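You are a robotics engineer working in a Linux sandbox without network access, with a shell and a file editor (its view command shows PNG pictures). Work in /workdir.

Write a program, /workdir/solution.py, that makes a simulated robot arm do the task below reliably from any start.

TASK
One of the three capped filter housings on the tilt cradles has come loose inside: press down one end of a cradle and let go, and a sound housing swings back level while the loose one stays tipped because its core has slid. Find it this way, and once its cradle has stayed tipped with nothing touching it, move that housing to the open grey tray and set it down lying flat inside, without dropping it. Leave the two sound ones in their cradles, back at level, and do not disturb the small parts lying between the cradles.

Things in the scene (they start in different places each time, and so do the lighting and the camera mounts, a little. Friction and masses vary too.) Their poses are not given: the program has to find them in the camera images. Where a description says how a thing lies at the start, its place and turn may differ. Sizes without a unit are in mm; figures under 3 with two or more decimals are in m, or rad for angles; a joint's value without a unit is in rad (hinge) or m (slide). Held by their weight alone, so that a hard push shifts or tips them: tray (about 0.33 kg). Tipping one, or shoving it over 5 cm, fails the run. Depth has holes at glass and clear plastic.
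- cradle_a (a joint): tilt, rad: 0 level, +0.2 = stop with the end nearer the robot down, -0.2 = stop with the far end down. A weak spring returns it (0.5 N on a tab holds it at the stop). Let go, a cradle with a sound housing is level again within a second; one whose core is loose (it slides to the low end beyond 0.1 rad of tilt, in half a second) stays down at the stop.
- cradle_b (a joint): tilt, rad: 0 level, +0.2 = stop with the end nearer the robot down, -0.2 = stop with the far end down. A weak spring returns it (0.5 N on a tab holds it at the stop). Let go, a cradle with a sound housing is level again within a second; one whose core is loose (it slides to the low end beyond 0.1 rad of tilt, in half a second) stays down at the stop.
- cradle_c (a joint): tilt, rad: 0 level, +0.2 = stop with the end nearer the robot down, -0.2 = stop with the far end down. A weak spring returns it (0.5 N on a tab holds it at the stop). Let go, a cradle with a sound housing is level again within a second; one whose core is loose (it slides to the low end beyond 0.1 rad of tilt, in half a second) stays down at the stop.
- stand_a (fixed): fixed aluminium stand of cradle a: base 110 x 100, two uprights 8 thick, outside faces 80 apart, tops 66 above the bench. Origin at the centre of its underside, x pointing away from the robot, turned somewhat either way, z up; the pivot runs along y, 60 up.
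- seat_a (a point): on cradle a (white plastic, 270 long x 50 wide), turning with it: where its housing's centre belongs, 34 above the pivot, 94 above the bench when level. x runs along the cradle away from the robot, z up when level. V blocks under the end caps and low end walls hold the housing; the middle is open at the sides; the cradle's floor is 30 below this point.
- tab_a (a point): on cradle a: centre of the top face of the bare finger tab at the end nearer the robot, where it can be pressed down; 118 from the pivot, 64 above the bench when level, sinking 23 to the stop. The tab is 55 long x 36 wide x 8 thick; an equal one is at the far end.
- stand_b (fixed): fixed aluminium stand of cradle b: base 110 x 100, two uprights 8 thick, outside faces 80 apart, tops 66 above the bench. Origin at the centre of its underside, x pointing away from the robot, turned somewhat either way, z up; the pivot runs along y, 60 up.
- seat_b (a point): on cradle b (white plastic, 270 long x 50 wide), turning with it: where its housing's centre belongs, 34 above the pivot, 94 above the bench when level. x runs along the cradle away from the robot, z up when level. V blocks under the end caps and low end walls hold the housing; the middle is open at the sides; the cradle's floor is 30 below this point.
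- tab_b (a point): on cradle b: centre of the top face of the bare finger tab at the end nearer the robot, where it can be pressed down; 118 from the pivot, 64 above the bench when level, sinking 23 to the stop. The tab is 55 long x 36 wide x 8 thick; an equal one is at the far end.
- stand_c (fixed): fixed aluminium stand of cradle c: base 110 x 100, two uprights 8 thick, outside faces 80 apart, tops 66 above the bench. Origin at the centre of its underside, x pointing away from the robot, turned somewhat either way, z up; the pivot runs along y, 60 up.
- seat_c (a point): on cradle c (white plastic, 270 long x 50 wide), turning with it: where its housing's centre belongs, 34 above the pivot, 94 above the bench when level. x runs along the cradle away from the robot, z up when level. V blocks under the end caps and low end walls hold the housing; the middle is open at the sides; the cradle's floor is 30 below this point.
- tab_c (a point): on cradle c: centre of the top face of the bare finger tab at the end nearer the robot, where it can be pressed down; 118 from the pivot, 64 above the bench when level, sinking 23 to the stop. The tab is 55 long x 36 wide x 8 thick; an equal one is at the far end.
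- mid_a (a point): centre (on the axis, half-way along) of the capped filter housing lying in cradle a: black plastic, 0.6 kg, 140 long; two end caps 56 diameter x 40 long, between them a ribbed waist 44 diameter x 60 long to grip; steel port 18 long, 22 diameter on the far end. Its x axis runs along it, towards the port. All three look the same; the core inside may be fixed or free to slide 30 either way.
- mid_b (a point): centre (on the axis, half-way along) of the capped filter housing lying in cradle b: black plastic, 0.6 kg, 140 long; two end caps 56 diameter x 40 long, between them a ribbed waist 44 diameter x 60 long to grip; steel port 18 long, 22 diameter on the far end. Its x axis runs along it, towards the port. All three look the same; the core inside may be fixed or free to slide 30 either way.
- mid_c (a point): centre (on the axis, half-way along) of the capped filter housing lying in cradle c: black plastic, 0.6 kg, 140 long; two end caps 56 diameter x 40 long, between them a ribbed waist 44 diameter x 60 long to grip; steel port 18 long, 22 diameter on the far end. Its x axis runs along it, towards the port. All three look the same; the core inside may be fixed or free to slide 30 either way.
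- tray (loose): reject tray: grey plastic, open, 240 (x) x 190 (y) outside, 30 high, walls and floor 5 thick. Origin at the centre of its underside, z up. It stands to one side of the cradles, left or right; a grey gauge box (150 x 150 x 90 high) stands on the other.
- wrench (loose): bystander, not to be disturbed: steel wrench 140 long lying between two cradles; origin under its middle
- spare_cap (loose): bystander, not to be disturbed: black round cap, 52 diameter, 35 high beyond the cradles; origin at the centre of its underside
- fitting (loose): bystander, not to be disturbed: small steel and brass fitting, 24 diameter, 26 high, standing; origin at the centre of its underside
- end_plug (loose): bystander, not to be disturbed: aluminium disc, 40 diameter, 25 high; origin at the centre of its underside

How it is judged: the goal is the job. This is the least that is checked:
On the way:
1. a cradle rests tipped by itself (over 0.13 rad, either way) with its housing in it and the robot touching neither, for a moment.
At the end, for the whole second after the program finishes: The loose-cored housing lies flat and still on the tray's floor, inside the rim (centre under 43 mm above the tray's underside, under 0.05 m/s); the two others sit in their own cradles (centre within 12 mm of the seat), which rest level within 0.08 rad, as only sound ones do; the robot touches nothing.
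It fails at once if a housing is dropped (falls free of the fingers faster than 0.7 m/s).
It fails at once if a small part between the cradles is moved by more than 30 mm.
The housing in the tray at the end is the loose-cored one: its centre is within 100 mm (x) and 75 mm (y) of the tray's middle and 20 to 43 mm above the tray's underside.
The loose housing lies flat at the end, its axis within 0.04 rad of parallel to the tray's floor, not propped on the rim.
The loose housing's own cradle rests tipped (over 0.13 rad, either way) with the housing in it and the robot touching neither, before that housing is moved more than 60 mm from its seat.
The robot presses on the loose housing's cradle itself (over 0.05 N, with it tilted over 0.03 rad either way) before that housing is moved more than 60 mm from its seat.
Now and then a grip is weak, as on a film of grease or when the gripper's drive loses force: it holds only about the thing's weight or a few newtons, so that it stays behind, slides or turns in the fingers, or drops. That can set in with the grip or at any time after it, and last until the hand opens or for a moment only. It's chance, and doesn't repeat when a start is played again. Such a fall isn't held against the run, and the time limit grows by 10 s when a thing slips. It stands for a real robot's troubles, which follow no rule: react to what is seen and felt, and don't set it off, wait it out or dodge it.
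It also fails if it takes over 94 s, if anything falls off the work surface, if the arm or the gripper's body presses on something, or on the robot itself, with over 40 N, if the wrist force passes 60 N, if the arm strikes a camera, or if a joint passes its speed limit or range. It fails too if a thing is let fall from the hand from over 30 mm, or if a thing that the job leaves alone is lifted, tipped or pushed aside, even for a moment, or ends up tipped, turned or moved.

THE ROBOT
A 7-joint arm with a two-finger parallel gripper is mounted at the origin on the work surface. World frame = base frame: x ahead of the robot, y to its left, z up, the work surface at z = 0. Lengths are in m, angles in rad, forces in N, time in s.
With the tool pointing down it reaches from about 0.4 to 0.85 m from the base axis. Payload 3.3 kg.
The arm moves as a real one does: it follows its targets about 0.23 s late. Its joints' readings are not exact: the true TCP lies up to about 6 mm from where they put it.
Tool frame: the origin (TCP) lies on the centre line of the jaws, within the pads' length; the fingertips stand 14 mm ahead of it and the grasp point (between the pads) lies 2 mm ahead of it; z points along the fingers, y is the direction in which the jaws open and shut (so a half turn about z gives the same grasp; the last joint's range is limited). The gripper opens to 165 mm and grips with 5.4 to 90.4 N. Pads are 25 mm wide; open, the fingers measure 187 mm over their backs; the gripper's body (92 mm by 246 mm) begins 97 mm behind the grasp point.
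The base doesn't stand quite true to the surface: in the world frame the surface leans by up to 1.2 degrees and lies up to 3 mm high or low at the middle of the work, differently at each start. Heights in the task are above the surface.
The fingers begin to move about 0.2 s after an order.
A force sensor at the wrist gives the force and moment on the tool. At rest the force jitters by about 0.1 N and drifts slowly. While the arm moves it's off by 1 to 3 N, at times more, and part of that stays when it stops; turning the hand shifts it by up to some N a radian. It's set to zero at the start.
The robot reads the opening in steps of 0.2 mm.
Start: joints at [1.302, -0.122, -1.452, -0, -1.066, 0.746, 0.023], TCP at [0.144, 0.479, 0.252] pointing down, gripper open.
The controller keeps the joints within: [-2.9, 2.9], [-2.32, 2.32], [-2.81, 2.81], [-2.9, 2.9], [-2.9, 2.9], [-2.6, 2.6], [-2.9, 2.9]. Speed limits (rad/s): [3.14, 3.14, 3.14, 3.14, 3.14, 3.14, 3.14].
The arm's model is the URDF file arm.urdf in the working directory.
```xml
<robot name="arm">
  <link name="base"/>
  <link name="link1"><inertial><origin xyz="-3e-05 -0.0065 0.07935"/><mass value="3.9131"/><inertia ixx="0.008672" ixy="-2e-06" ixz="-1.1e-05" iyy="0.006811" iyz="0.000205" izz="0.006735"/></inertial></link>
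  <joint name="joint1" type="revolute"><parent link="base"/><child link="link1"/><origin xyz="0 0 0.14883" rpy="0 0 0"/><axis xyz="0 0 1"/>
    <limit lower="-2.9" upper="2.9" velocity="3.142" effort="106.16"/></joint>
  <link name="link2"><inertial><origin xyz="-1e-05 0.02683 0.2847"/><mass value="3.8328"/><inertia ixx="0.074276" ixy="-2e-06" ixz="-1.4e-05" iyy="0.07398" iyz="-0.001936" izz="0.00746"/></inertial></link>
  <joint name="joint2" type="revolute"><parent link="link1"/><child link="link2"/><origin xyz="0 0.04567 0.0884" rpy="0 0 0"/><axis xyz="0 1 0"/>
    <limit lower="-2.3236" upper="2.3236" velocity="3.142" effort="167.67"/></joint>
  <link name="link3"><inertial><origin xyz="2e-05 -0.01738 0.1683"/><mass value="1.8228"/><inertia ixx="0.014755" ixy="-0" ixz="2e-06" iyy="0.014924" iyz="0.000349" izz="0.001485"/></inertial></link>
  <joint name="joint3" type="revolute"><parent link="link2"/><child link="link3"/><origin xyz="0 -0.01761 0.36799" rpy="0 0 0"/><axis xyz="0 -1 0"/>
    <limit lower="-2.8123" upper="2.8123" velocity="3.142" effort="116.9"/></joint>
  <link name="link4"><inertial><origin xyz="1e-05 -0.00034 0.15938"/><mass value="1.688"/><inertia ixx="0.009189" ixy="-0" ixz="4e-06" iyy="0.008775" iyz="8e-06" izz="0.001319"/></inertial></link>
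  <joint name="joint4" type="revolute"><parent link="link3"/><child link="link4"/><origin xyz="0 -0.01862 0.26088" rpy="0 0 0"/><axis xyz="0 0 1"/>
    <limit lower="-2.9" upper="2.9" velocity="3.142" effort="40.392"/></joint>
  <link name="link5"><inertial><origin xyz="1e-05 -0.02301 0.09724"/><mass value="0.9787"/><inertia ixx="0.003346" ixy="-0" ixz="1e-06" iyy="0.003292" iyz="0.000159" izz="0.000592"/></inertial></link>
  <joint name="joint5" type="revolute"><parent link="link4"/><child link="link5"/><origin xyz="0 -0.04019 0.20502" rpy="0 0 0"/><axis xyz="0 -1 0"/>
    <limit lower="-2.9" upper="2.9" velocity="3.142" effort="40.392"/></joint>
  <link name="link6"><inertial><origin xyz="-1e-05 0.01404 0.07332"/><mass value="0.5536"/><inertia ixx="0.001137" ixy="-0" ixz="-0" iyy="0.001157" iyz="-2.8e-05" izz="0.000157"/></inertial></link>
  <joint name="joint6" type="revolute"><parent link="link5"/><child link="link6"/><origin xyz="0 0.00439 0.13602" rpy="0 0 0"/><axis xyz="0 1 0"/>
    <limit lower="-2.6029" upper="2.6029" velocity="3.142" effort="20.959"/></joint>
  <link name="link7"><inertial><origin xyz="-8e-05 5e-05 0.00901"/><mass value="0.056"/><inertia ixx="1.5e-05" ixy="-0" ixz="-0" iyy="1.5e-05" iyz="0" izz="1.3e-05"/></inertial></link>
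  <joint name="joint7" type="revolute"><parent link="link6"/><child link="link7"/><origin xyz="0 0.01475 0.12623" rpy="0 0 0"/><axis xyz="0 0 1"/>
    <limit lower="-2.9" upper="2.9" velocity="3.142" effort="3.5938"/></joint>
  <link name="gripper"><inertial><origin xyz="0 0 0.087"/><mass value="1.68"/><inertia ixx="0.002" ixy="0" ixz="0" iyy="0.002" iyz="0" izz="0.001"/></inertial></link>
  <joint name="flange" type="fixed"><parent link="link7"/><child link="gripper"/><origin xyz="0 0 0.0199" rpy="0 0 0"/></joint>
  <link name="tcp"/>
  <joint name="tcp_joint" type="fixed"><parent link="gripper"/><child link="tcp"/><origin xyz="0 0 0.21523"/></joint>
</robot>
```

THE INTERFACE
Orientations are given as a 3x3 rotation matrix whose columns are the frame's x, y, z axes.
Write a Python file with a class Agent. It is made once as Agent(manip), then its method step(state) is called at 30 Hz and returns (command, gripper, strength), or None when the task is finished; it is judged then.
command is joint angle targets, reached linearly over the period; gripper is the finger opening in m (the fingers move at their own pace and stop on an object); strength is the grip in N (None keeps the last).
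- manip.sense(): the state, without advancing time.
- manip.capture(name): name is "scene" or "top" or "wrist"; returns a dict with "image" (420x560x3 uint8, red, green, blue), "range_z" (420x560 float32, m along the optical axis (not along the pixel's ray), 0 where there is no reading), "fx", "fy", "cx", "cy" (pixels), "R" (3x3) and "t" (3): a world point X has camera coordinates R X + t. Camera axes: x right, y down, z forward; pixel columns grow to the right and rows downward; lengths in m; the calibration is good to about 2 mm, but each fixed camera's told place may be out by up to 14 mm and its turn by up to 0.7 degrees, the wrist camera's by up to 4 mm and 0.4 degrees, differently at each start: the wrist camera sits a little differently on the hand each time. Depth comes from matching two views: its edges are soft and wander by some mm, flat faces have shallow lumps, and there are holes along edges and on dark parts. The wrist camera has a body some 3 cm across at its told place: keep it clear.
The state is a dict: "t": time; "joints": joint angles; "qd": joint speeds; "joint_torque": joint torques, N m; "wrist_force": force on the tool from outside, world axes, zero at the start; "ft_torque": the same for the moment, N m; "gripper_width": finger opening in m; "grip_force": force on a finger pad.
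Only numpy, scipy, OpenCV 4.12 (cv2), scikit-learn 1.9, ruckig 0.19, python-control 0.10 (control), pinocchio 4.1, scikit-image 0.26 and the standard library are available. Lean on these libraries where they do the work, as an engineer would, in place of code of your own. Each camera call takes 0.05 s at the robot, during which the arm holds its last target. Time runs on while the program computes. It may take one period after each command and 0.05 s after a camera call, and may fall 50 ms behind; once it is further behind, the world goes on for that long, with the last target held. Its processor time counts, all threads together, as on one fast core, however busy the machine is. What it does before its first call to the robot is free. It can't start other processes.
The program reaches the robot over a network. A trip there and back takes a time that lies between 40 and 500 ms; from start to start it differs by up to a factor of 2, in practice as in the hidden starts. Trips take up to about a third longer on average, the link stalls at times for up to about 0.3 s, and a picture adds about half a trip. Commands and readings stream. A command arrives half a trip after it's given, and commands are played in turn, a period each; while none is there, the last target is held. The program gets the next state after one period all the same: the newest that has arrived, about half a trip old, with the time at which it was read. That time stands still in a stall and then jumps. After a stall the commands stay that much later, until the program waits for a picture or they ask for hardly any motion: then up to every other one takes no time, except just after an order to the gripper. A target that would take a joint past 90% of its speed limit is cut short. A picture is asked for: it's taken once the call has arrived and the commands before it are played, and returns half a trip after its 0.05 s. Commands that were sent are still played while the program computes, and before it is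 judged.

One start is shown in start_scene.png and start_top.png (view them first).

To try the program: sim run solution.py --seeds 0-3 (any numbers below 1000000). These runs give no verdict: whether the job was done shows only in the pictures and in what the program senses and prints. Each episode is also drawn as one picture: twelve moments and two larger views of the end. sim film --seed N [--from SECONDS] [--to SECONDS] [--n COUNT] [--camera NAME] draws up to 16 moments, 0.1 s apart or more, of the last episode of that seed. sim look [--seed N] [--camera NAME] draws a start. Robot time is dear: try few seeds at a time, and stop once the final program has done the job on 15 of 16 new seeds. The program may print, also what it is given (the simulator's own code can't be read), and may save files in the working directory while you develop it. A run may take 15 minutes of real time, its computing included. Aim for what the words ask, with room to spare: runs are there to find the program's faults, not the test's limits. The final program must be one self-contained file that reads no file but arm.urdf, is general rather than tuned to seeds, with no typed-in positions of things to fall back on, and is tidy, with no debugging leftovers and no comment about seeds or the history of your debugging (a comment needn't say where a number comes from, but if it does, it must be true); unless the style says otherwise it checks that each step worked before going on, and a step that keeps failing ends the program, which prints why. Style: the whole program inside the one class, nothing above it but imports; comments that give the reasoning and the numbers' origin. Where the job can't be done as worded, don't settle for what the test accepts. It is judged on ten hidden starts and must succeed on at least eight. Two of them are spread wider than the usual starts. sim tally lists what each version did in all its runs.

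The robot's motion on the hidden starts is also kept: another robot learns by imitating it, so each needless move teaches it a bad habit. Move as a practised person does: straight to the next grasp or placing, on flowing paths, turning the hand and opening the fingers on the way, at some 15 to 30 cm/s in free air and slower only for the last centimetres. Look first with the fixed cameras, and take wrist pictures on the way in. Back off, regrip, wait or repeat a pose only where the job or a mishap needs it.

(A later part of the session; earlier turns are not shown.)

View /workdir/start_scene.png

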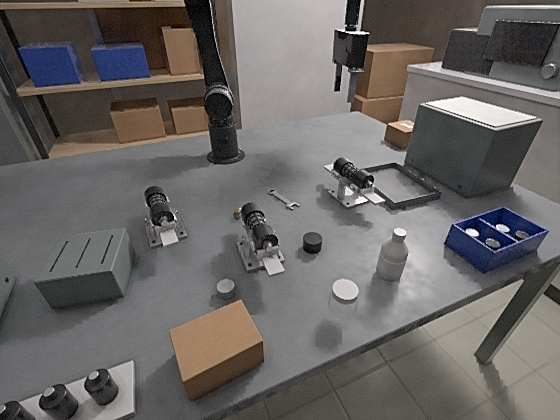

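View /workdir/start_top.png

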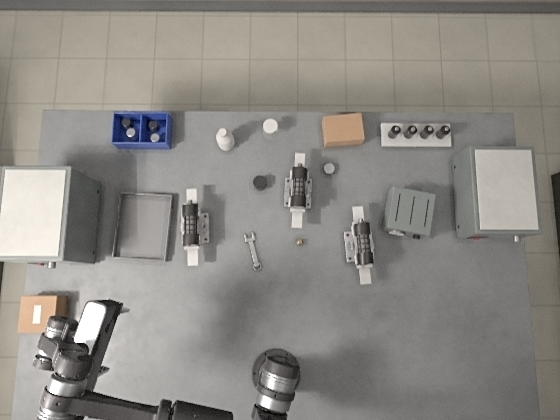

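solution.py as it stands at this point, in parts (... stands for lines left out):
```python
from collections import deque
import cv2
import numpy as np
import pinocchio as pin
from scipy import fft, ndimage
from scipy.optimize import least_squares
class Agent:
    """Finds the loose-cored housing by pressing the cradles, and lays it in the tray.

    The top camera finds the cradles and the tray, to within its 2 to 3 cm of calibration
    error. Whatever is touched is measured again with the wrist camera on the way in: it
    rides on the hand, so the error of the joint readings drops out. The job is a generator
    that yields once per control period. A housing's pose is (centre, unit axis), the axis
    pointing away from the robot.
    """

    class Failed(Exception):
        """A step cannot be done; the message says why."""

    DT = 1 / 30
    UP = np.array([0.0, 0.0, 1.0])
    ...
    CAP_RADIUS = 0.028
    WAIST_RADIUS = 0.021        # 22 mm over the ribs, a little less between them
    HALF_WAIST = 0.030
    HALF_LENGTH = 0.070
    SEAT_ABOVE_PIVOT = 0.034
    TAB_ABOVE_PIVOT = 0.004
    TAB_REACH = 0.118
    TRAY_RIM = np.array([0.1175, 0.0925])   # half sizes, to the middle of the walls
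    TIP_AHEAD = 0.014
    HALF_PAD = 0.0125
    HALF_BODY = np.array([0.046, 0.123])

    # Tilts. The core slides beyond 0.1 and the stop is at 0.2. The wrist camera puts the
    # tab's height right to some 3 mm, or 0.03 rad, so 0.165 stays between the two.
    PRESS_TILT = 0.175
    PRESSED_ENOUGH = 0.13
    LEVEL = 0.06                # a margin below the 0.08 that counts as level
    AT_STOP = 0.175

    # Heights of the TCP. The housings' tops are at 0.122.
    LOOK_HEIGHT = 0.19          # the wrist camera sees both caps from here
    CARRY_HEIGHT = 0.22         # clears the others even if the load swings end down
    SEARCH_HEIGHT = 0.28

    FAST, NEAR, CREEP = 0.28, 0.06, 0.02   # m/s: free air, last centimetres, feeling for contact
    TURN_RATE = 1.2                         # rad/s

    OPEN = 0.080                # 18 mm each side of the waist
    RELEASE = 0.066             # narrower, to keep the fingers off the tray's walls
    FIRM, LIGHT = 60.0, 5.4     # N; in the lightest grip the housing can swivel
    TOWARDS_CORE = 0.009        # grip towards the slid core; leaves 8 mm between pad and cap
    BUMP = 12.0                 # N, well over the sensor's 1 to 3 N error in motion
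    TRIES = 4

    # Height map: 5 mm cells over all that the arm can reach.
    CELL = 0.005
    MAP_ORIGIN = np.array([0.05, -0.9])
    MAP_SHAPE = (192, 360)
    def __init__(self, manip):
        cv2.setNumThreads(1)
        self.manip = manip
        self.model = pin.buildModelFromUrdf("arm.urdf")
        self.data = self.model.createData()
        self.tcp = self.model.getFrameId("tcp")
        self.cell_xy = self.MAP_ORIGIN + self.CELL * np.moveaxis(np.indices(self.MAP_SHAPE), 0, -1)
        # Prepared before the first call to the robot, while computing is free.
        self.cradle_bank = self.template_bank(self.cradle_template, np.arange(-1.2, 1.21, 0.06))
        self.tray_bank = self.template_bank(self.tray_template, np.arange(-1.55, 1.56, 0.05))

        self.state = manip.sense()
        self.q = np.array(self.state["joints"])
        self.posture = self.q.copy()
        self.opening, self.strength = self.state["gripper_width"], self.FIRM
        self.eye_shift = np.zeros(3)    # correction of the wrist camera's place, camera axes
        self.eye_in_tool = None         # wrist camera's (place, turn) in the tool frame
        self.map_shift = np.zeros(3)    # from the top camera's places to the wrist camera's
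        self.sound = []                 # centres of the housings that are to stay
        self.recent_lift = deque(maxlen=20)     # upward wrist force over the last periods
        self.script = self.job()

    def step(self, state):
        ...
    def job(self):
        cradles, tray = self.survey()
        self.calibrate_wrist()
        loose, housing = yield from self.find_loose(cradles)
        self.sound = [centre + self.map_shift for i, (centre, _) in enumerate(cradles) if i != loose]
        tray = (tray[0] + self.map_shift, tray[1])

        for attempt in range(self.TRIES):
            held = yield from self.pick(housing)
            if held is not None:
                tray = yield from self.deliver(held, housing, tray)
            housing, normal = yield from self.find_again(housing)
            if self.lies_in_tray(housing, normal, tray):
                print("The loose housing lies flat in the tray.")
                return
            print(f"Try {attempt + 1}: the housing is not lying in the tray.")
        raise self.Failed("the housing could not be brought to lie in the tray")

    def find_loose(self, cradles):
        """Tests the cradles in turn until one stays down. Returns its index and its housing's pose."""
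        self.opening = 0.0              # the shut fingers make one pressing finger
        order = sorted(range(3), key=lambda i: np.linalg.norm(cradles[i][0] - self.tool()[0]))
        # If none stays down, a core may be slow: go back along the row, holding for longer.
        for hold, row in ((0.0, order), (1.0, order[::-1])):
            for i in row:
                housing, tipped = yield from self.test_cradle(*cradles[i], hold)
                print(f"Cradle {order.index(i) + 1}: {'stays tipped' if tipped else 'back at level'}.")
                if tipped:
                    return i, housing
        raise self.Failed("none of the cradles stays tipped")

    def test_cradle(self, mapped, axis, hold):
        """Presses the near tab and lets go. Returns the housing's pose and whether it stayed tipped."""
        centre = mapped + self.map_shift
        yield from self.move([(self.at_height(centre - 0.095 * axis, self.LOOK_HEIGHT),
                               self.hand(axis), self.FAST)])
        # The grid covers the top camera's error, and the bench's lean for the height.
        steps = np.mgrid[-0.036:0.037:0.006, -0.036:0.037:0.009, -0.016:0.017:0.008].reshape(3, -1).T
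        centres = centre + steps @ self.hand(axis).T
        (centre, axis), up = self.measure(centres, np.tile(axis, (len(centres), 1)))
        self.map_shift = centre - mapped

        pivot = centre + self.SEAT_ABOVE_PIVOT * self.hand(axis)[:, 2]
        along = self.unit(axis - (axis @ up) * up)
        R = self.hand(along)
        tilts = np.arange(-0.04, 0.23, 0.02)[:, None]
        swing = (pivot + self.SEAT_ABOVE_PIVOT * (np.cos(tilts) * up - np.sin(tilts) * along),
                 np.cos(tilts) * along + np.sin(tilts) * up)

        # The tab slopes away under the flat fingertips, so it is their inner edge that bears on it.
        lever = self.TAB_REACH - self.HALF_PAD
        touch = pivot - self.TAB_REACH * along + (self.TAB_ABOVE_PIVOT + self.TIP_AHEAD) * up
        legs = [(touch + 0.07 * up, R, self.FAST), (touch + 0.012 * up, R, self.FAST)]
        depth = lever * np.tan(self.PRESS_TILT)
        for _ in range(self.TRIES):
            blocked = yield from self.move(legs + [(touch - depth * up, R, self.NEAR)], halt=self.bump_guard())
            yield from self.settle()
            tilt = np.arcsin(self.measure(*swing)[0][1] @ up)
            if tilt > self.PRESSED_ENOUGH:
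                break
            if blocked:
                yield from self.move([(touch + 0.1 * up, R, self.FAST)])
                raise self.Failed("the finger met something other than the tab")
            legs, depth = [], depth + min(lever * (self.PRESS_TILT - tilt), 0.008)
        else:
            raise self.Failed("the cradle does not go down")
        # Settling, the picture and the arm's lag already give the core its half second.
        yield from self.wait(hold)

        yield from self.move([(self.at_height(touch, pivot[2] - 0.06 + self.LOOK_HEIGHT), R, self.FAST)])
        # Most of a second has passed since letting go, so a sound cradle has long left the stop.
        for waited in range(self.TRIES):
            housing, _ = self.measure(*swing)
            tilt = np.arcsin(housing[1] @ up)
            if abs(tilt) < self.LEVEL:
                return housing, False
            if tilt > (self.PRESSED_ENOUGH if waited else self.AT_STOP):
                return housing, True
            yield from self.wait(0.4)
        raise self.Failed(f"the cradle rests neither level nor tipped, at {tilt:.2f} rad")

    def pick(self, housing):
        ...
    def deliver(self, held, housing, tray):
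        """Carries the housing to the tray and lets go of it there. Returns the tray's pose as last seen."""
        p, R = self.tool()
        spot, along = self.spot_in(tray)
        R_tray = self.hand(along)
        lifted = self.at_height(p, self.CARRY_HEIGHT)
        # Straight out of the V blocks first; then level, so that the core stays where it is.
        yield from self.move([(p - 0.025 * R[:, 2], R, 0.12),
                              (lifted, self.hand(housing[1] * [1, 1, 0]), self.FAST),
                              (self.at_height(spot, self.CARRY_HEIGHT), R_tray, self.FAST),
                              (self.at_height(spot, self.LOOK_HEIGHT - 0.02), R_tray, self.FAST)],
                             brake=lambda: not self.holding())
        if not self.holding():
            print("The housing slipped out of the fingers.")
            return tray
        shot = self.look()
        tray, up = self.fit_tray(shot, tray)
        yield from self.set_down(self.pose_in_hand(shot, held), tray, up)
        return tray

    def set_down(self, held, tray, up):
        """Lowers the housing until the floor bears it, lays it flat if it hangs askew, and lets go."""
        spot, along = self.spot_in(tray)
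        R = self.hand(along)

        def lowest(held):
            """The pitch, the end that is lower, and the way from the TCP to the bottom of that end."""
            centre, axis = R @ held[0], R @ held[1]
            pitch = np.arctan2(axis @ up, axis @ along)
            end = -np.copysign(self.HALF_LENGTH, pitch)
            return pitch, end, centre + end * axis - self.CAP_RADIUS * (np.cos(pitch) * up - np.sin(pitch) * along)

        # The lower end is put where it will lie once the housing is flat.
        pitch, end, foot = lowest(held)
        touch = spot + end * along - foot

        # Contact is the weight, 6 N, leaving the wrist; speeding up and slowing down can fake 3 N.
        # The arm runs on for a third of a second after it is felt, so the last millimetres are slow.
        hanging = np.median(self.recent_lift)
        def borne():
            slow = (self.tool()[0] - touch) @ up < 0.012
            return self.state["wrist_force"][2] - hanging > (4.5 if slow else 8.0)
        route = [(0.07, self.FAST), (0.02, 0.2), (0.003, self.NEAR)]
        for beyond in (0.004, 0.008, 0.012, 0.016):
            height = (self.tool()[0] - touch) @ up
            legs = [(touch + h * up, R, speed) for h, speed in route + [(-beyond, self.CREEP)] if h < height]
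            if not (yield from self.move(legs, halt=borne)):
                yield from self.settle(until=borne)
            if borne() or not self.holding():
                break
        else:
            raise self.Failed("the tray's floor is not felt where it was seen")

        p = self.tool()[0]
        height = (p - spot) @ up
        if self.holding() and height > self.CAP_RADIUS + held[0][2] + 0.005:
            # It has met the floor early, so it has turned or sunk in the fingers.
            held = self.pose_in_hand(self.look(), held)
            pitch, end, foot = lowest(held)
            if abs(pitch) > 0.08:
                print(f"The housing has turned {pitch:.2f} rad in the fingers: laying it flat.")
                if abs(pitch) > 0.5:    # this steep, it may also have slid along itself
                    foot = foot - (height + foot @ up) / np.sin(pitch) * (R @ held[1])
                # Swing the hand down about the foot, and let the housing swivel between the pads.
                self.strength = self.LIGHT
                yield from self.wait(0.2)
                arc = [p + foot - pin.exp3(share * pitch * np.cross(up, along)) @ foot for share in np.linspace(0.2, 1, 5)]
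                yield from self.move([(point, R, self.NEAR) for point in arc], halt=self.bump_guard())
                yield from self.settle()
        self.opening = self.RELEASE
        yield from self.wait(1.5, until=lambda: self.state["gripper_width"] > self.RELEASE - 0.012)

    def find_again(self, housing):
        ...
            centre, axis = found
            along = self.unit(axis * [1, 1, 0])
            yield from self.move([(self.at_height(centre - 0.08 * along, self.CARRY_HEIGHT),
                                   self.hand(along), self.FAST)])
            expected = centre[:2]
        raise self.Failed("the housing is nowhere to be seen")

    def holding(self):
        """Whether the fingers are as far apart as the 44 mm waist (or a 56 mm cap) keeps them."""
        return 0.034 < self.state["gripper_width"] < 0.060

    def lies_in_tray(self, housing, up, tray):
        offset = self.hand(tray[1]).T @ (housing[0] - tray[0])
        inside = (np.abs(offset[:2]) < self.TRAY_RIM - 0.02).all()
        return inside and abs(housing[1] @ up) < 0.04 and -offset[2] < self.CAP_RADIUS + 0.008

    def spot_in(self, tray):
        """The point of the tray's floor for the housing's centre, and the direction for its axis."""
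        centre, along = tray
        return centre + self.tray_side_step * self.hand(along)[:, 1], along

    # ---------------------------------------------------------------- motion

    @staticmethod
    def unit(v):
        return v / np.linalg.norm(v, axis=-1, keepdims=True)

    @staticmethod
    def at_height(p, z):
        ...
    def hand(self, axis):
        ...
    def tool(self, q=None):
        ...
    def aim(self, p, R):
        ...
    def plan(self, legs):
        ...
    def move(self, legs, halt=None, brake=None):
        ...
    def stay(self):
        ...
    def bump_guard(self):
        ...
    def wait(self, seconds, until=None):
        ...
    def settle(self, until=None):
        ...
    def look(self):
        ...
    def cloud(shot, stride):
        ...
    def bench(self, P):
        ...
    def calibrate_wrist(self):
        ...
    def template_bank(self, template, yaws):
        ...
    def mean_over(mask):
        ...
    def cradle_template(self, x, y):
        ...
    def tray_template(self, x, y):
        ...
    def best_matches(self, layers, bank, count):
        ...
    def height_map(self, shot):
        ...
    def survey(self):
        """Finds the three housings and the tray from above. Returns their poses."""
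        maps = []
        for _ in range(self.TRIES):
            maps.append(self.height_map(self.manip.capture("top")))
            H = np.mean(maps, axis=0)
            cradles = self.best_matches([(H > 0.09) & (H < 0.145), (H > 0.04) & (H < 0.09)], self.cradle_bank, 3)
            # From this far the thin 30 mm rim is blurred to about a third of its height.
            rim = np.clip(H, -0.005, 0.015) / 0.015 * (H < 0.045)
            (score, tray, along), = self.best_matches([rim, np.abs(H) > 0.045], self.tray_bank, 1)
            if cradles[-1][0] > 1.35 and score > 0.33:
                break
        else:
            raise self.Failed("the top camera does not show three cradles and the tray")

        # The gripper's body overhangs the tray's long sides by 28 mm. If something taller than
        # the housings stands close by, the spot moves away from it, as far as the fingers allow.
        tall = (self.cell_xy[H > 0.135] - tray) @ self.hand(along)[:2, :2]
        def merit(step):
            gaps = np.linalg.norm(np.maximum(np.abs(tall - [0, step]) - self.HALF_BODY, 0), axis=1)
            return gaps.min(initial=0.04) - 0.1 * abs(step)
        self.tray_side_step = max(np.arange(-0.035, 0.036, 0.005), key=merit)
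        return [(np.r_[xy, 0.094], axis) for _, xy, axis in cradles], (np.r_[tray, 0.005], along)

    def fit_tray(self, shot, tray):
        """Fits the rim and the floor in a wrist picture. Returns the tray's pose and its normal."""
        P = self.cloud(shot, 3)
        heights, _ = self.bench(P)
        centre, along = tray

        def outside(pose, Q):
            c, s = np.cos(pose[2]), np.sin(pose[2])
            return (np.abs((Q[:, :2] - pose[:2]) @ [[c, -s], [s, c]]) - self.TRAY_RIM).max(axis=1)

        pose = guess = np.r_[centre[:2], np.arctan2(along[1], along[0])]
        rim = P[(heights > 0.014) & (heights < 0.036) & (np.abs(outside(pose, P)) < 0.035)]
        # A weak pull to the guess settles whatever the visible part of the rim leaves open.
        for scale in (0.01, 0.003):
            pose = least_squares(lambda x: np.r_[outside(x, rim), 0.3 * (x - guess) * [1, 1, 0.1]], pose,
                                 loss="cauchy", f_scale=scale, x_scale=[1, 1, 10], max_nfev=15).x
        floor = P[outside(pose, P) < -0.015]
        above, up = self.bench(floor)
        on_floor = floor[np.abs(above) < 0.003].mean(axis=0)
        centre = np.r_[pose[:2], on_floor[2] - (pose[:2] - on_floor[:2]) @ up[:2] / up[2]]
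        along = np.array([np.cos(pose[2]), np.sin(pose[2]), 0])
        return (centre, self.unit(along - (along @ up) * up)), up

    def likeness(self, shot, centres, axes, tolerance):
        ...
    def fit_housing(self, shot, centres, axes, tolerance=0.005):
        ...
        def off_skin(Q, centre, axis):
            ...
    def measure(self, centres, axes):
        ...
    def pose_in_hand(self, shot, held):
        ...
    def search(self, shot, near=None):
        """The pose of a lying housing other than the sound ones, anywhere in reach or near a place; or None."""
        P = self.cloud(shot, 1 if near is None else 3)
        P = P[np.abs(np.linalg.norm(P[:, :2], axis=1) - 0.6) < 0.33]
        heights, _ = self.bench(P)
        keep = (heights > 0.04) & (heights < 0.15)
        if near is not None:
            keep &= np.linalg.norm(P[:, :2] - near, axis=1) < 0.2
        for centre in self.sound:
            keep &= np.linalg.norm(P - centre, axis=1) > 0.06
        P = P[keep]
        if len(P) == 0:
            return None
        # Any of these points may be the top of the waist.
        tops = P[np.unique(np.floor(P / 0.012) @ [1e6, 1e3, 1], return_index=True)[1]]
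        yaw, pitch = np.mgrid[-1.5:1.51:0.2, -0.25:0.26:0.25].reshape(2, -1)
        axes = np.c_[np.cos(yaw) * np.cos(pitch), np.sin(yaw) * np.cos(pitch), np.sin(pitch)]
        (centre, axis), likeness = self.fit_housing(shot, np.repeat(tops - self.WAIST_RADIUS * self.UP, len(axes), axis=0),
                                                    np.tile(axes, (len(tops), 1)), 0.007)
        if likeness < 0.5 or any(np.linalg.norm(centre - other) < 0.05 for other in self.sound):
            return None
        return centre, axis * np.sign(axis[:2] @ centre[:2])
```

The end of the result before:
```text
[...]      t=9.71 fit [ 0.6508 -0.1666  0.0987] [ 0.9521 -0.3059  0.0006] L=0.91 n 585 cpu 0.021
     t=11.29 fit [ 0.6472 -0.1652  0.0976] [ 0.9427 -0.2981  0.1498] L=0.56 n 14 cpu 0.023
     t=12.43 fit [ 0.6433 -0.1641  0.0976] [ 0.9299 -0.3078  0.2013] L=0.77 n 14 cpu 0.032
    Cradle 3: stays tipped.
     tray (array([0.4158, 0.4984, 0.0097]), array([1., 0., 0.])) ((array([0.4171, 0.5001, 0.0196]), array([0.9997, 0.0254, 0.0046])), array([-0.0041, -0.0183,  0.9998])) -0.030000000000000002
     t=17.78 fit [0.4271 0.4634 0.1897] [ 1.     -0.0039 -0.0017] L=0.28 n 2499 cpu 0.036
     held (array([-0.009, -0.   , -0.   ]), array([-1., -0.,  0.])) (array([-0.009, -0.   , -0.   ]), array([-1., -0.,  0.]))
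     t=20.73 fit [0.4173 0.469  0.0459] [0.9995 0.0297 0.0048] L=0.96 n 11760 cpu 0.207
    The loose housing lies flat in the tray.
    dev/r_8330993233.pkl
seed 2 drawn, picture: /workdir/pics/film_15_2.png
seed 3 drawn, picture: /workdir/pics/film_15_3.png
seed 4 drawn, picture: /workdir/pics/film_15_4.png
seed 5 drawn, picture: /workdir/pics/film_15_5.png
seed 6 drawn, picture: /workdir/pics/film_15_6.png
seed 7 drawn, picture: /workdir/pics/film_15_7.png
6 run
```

```bash
cd /workdir; python - <<'E'
s=open('solution.py').read()
def rep(a,b):
    global s
    assert s.count(a)==1,a
    s=s.replace(a,b)
def span(a,b,new):
    global s
    i=s.index(a);j=s.index(b,i);s=s[:i]+new+s[j:]
span("    # Tilts.","    PRESSED_ENOUGH","""    # Tilts. The core slides beyond 0.1 and the stop is at 0.2. The tab's height is known to some
    # 4 mm, or 0.04 rad: aiming just short of the stop is deep enough at worst, and at the other
    # extreme leans on the stop with under 10 N, as the arm gives about 1 mm for 3 N.
    PRESS_TILT = 0.195
""")
rep("    LOOK_HEIGHT = 0.19          # the wrist camera sees both caps from here\n","    LOOK_HEIGHT = 0.19          # the wrist camera sees both caps from here\n    HOP_HEIGHT = 0.17           # enough to carry a housing out of its own cradle\n")
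rep("    RELEASE = 0.066             # narrower, to keep the fingers off the tray's walls","    NARROW = 0.064              # where walls may be close")
s=s.replace("self.RELEASE","self.NARROW")
rep("        self.sound = []  ","        self.tray_side_step = 0.0       # of the housing's spot from the tray's middle\n        self.tall_things = None         # points on whatever the gripper's body could meet\n        self.sound = []  ")
span("        for attempt in range(self.TRIES):\n            held","    def find_loose",'''        view = None
        for attempt in range(self.TRIES):
            left_at = housing[0]
            held = yield from self.pick(housing, view)
            if held is not None:
                tray, laid_at = yield from self.deliver(held, housing, tray)
                left_at = left_at if laid_at is None else laid_at
            housing, view = yield from self.find_again(left_at)
            if self.lies_in_tray(housing, tray):
                print("The loose housing lies flat in the tray.")
                return
            print(f"Try {attempt + 1}: the housing is not lying in the tray.")
        raise self.Failed("the housing could not be brought to lie in the tray")

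''')
span("    def pick(","    def set_down",'''    def pick(self, housing, view):
        """Grips the waist, square to the axis. Returns the housing's pose in the tool frame, or None."""
        centre, axis = housing
        if view is None or centre[2] > 0.075:
            # In its cradle. Tipped, it has its core at the low end: gripping nearer to that
            # spares the pads some of the moment.
            grip, R = centre - self.TOWARDS_CORE * np.clip(axis[2] / 0.15, -1, 1) * axis, self.hand(axis)
            route, self.opening = [(0.075, self.FAST), (0.025, 0.18), (0.0, self.NEAR)], self.OPEN
        else:
            # Fallen among other things: come in from above them all, and slowly enough to stop.
            grip, R = self.clearest_grip(housing, view)
            route, self.opening = [(0.17, self.FAST), (0.06, 0.15), (0.0, 0.035)], self.NARROW
        if (yield from self.move([(grip - back * R[:, 2], R, speed) for back, speed in route], halt=self.bump_guard())):
            print("The fingers met something on the way to the waist.")
            return None
        for _ in range(2):
            # The fingers start as late as the arm arrives, so there is no need to wait for it.
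            self.opening, self.strength = 0.0, self.FIRM
            yield from self.wait(1.2, until=self.gripping_firmly)
            if self.holding() and self.gripping_firmly():
                return R.T @ (centre - grip) * [1, 0, 1], R.T @ axis
            print(f"No firm hold: {self.state['grip_force']:.0f} N at {self.state['gripper_width']:.3f} m.")
            on_waist = self.holding()
            yield from self.let_go()
            if not on_waist:
                break
        return None

    def deliver(self, held, housing, tray):
        """Takes the housing to the tray. Returns the tray's pose, and where it was laid (None if lost)."""
        p, R = self.tool()
        spot, along = self.spot_in(tray)
        R_tray = self.hand(along)
        way = np.linspace(p, spot, 30)[:, :2]
        passes_others = any(np.linalg.norm(way - other[:2], axis=1).min() < 0.12 for other in self.sound)
        height = self.CARRY_HEIGHT if passes_others else self.HOP_HEIGHT
        # Straight out of the V blocks first; then level, so that the core stays where it is.
        legs = [(p - 0.025 * R[:, 2], R, 0.12),
                (self.at_height(p, height), self.hand(housing[1] * [1, 1, 0]), self.FAST),
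                (self.at_height(spot, height), R_tray, self.FAST)]
        if passes_others:
            legs.append((self.at_height(spot, self.HOP_HEIGHT), R_tray, self.FAST))
        yield from self.move(legs, brake=lambda: not self.holding())
        if self.holding():
            shot = self.look()
        if not self.holding():
            print("The housing slipped out of the fingers.")
            return tray, None
        tray = self.fit_tray(shot, tray)
        yield from self.set_down(self.pose_in_hand(shot, held), tray)
        return tray, self.spot_in(tray)[0] + self.CAP_RADIUS * tray[2]

''')
rep("def set_down(self, held, tray, up):","def set_down(self, held, tray):")
rep("""        spot, along = self.spot_in(tray)
        R = self.hand(along)

""","""        (spot, along), up = self.spot_in(tray), tray[2]
        R = self.hand(along)

""")
span("        # The lower end is put","        p = self.tool()[0]\n        height = (p",'''        # The lower end is put where it will lie once the housing is flat. Heights below are the
        # TCP's over the floor. Hanging steeply, the housing may have slid up to a cap: 35 mm more.
        pitch, end, foot = lowest(held)
        base = spot + end * along - foot + (foot @ up) * up
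        first = -foot @ up + (0.035 if abs(pitch) > 0.3 else 0.0)
        flat = self.CAP_RADIUS + held[0][2]

        def height():
            return (self.tool()[0] - spot) @ up

        # Contact is the weight, 6 N, leaving the wrist; speeding up and slowing down can fake 3 N.
        # The arm runs on for a third of a second after it is felt, so the last millimetres are slow.
        hanging = np.median(self.recent_lift)

        def landed():
            threshold = 4.5 if height() < first + 0.012 else 8.0
            return self.state["wrist_force"][2] - hanging > threshold or not self.holding()

        route = [(first + 0.07, self.FAST), (first + 0.02, 0.2), (first + 0.003, self.NEAR)]
        for beyond in (0.004, 0.008, 0.012, 0.016):
            legs = [(base + h * up, R, speed) for h, speed in route + [(flat - beyond, self.CREEP)] if h < height()]
            if legs and not (yield from self.move(legs, halt=landed)):
                yield from self.settle(until=landed)
            if landed():
                break
        else:
            raise self.Failed("the tray's floor is not felt where it was seen")

''')
span("        p = self.tool()[0]\n        height = (p","            # It has met",'''        if self.holding() and height() > flat + 0.005:
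''')
rep("foot = foot - (height + foot","foot = foot - (height() + foot")
span("                arc = [p + foot","    def holding",'''                pivot = self.tool()[0] + foot
                arc = [pivot - pin.exp3(turn * np.cross(up, along)) @ foot for turn in np.linspace(0.2, 1, 5) * pitch]
                yield from self.move([(point, R, self.NEAR) for point in arc], halt=self.bump_guard())
                yield from self.settle()
        yield from self.let_go()

    def let_go(self):
        self.opening = self.NARROW
        yield from self.wait(1.5, until=lambda: self.state["gripper_width"] > self.NARROW - 0.01)

    def find_again(self, expected):
        """Lifts the empty hand clear and finds the housing at rest. Returns its pose and the wrist picture."""
        p, R = self.tool()
        along = self.unit(-R[:, 0] * [1, 1, 0])
        self.opening = max(self.opening, self.NARROW)
        # Out the way the fingers came in, then back a little, so that the wrist camera sees past them.
        legs = [(p - 0.06 * R[:, 2], R, 0.18)] if p[2] < 0.15 else []
        yield from self.move(legs + [(self.at_height(p - 0.08 * along, max(p[2], self.LOOK_HEIGHT)),
                                      self.hand(along), self.FAST)])
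        near = p
        for _ in range(5 * self.TRIES):
            shot = self.look()
            found = self.search(shot, near)
            if found is not None and np.linalg.norm(found[0] - expected) < 0.005:
                return found, shot
            # It may have rolled out of view. The scene camera sees under the arm, the top one behind the cradles.
            for camera in ("scene", "top"):
                found = found or self.search(self.manip.capture(camera))
            p, R = self.tool()
            if found is None:
                goal = self.at_height(p * max(0.85, 0.35 / np.hypot(*p[:2])), self.SEARCH_HEIGHT)   # clear of the view
            else:
                near = expected = found[0]
                along = self.unit(found[1] * [1, 1, 0])
                goal, R = self.at_height(near - 0.08 * along, self.LOOK_HEIGHT), self.hand(along)
            if np.linalg.norm(goal - p) > 0.05:
                yield from self.move([(goal, R, self.FAST)])
            else:
                yield from self.wait(0.3)   # a second picture shows whether it still rolls
        raise self.Failed("the housing is not to be seen at rest")

    def clearest_grip(self, housing, view):
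        """The grip on a fallen housing whose fingers and body stay clearest of other things."""
        centre, axis = housing
        # Depth is smeared across edges, which would hang false points beside the waist.
        z = view["range_z"]
        sharp = cv2.morphologyEx(z, cv2.MORPH_GRADIENT, np.ones((3, 3))) < 0.006
        P = self.cloud(dict(view, range_z=z * sharp), 2)
        P = P[(np.linalg.norm(P - centre, axis=1) < 0.2) & (P[:, 2] < 0.14)]
        P = np.r_[P, self.tall_things + self.map_shift]

        def grasp(roll, shift):
            # The waist is round, so the hand may lean about it and lift one finger over a wall.
            # Gripping 6 mm high keeps the upright body above the other housings.
            R = pin.exp3(roll * axis) @ self.hand(axis)
            return centre + shift * axis - 0.006 * R[:, 2], R

        def cost(choice):
            grip, R = grasp(*choice)
            x, y, ahead = ((P - grip) @ R).T
            fingers = ((np.abs(x) < self.HALF_PAD + 0.002) & (ahead < self.TIP_AHEAD + 0.002)
                       & (np.abs(y) > self.CAP_RADIUS - 0.002) & (np.abs(y) < self.NARROW / 2 + 0.013))
            body = (np.abs(np.c_[x, y]) < self.HALF_BODY + 0.008).all(axis=1) & (ahead < -0.092)
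            return fingers.sum() + 3 * body.sum() + 10 * abs(choice[0]) + 200 * abs(choice[1])

        return grasp(*min(((roll, shift) for roll in np.arange(-0.6, 0.61, 0.15) for shift in (0, -0.01, 0.01)), key=cost))

    def gripping_firmly(self):
        return self.state["grip_force"] > 0.5 * self.FIRM

''')
span("    def lies_in_tray","    # ---------------------------------------------------------------- motion",'''    def lies_in_tray(self, housing, tray):
        floor, along, up = tray
        offset = housing[0] - floor
        inside = (np.abs(offset @ self.hand(along)[:, :2]) < self.TRAY_RIM - 0.015).all()
        return inside and abs(housing[1] @ up) < 0.035 and offset @ up < self.CAP_RADIUS + 0.008

    def spot_in(self, tray):
        """The point of the tray's floor for the housing's centre, and the direction for its axis."""
        floor, along, up = tray
        return floor + self.tray_side_step * np.cross(along, up), along

''')
rep("tray = (tray[0] + self.map_shift, tray[1])","tray = (tray[0] + self.map_shift, *tray[1:])")
rep("(np.r_[tray, 0.005], along)","(np.r_[tray, 0.005], along, self.UP)")
rep("Returns the tray's pose and its normal.","Returns the tray's pose.")
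rep("        centre, along = tray\n\n        def outside","        centre, along, _ = tray\n\n        def outside")
rep("return (centre, self.unit(along - (along @ up) * up)), up","return centre, self.unit(along - (along @ up) * up), up")
rep("        floor = P[outside","        if (np.abs(outside(pose, rim)) < 0.005).sum() < 60:\n            raise self.Failed(\"the wrist camera does not find the tray's rim\")\n        floor = P[outside")
rep("""    pointing away from the robot.
""","""    pointing away from the robot; the tray's is (middle of its floor, long direction, normal).
""")
rep("""            # From this far the thin 30 mm rim is blurred to about a third of its height.
            rim = np.clip(H, -0.005, 0.015) / 0.015 * (H < 0.045)
""","""            # From this far the thin 30 mm rim is blurred to about a third of its height. So are
            # the skirts of taller things, which are therefore blanked.
            rim = np.clip(H, -0.005, 0.015) / 0.015 * ~ndimage.binary_dilation(H > 0.04, iterations=4)
""")
rep("        # The gripper's body overhangs","        tall = (H > 0.05) & (self.cell_xy[..., 0] > 0.3)      # nearer than that is the arm itself\n        self.tall_things = np.c_[self.cell_xy[tall], H[tall]]\n\n        # The gripper's body overhangs")
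rep("        tall = (self.cell_xy[H > 0.135] - tray)","        walls = (self.cell_xy[H > 0.135] - tray)")
rep("np.abs(tall - [0, step])","np.abs(walls - [0, step])")
rep("        def merit(step):","\n        def merit(step):")
rep("        self.tray_side_step = max(","\n        self.tray_side_step = max(")
rep("np.linalg.norm(P[:, :2] - near, axis=1)","np.linalg.norm(P[:, :2] - near[:2], axis=1)")
rep("        tray = (tray[0] + self.map_shift,","        self.tall_things = self.tall_things[np.linalg.norm(self.tall_things - cradles[loose][0], axis=1) > 0.08]\n        tray = (tray[0] + self.map_shift,")
open('solution.py','w').write(s)
E
cat > dev/t5.py <<'E'
import sys,glob,pickle,time;sys.path.insert(0,'.')
from solution import *
np.set_printoptions(precision=3,suppress=True,linewidth=150)
q0=np.array([1.302, -0.122, -1.452, -0, -1.066, 0.746, 0.023])
class M:
    def sense(s): return dict(joints=q0,gripper_width=0)
    def capture(s,n): return s.c
class A(Agent):
    def best_matches(s,l,b,n):
        r=Agent.best_matches(s,l,b,n+1);print([round(float(x[0]),2) for x in r],end=' ');return r[:n]
m=M();a=A(m)
for f in sorted(glob.glob('dev/r_*.pkl')):
    shots=pickle.load(open(f,'rb'))[1];m.c=shots[0][2];cr,tr=a.survey();print(tr[0],a.tray_side_step, 'search top', a.search(m.c))
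# reach
for r in(.3,.36,.5,.8,.87):
  for z in(.03,.22):
    for th,yaw in((-.9,.6),(0,-.9),(.9,-.6)):
        a.q=q0.copy();ax=np.array([np.cos(yaw),np.sin(yaw),0]);p=np.array([r*np.cos(th),r*np.sin(th),z]);Q=[]
        try:
            for _ in a.move([(np.array([.5,0,.2]),a.hand(ax),.28),(p,a.hand(ax),.28)]): Q.append(a.q)
            print(r,z,th,a.q,'err %.4f'%np.linalg.norm(a.tool()[0]-p),'v %.2f'%(abs(np.diff(Q,axis=0)).max()*30))
        except a.Failed as e: print(r,z,th,e)
E
python dev/t5.py
```

```text
[1.92, 1.87, 1.75, 1.1] [0.52, 0.24] [0.425 0.51  0.005] -0.02 search top (array([ 0.528, -0.428,  0.064]), array([-0.488, -0.873, -0.019]))
[1.96, 1.94, 1.91, 0.98] [0.56, 0.23] [ 0.505 -0.505  0.005] 0.020000000000000004 search top (array([0.523, 0.391, 0.072]), array([ 0.869, -0.494, -0.006]))
[1.96, 1.94, 1.92, 1.21] [0.45, 0.18] [0.545 0.445 0.005] 0.0 search top (array([ 0.469, -0.445,  0.061]), array([-0.023, -0.999, -0.041]))
[1.91, 1.9, 1.87, 1.25] [0.56, 0.22] [0.555 0.365 0.005] 0.0 search top (array([ 0.504, -0.441,  0.063]), array([ 0.976,  0.215, -0.023]))
[1.96, 1.88, 1.87, 1.0] [0.51, 0.22] [0.535 0.38  0.005] 0.0 search top (array([ 0.464, -0.414,  0.05 ]), array([-0.659, -0.751,  0.043]))
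[1.92, 1.92, 1.84, 1.05] [0.54, 0.26] [0.43  0.435 0.005] 0.0 search top (array([ 0.543, -0.456,  0.073]), array([ 0.924,  0.383, -0.002]))
[1.94, 1.86, 1.86, 1.03] [0.48, 0.21] [0.425 0.5   0.005] -0.030000000000000002 search top (array([ 0.56 , -0.391,  0.062]), array([ 0.679,  0.734, -0.002]))
0.3 0.03 -0.9 [-0.861 -0.623 -2.232 -0.    -1.165  0.367 -1.461] err 0.0000 v 0.83
0.3 0.03 0 [ 0.039 -0.621 -2.231 -0.    -1.168  0.364  0.939] err 0.0000 v 0.73
0.3 0.03 0.9 [ 0.939 -0.623 -2.232  0.    -1.165  0.367  1.539] err 0.0000 v 0.84
0.3 0.22 -0.9 [-0.861 -0.636 -1.861 -0.    -1.288  0.629 -1.461] err 0.0000 v 0.90
0.3 0.22 0 [ 0.039 -0.636 -1.861 -0.    -1.287  0.63   0.939] err 0.0000 v 0.72
0.3 0.22 0.9 [ 0.939 -0.636 -1.861  0.    -1.288  0.629  1.539] err 0.0000 v 0.91
0.36 0.03 -0.9 [-0.868 -0.432 -2.119 -0.    -1.069  0.386 -1.468] err 0.0000 v 0.72
0.36 0.03 0 [ 0.032 -0.43  -2.117 -0.    -1.074  0.381  0.932] err 0.0000 v 0.72
0.36 0.03 0.9 [ 0.932 -0.432 -2.119  0.    -1.069  0.386  1.532] err 0.0000 v 0.72
0.36 0.22 -0.9 [-0.868 -0.479 -1.774 -0.    -1.207  0.639 -1.468] err 0.0000 v 0.78
0.36 0.22 0 [ 0.032 -0.479 -1.774 -0.    -1.207  0.639  0.932] err 0.0000 v 0.70
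0.36 0.22 0.9 [ 0.932 -0.479 -1.774  0.    -1.207  0.639  1.532] err 0.0000 v 0.78
0.5 0.03 -0.9 [-0.877 -0.046 -1.814 -0.    -0.919  0.455 -1.477] err 0.0000 v 0.70
0.5 0.03 0 [ 0.023 -0.044 -1.812  0.    -0.923  0.451  0.923] err 0.0000 v 0.70
0.5 0.03 0.9 [ 0.923 -0.046 -1.814  0.    -0.919  0.455  1.523] err 0.0000 v 0.70
0.5 0.22 -0.9 [-0.877 -0.126 -1.517 -0.    -1.051  0.699 -1.477] err 0.0000 v 0.70
0.5 0.22 0 [ 0.023 -0.126 -1.517  0.    -1.051  0.699  0.923] err 0.0000 v 0.70
0.5 0.22 0.9 [ 0.923 -0.126 -1.517  0.    -1.051  0.699  1.523] err 0.0000 v 0.70
0.8 0.03 -0.9 [-0.885  0.7   -0.941 -0.    -0.695  0.805 -1.485] err 0.0000 v 0.70
0.8 0.03 0 [ 0.015  0.7   -0.942  0.    -0.693  0.806  0.915] err 0.0000 v 0.72
0.8 0.03 0.9 [ 0.915  0.7   -0.941 -0.    -0.695  0.805  1.515] err 0.0000 v 0.70
0.8 0.22 -0.9 [-0.885  0.664 -0.656 -0.    -0.714  1.107 -1.485] err 0.0000 v 0.81
0.8 0.22 0 [ 0.015  0.665 -0.654 -0.    -0.718  1.104  0.915] err 0.0000 v 1.05
0.8 0.22 0.9 [ 0.915  0.664 -0.656 -0.    -0.714  1.107  1.515] err 0.0000 v 0.81
0.87 0.03 -0.9 [-0.887  0.913 -0.648 -0.    -0.602  0.979 -1.487] err 0.0000 v 0.86
0.87 0.03 0 [ 0.013  0.912 -0.648 -0.    -0.601  0.98   0.913] err 0.0000 v 0.94
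0.87 0.03 0.9 [ 0.913  0.913 -0.648 -0.    -0.602  0.979  1.513] err 0.0000 v 0.86
0.87 0.22 -0.9 [-0.887  0.931 -0.311 -0.    -0.517  1.382 -1.487] err 0.0000 v 1.15
0.87 0.22 0 [ 0.013  0.934 -0.307 -0.    -0.524  1.378  0.913] err 0.0000 v 1.40
0.87 0.22 0.9 [ 0.913  0.931 -0.311 -0.    -0.517  1.382  1.513] err 0.0000 v 1.15
```

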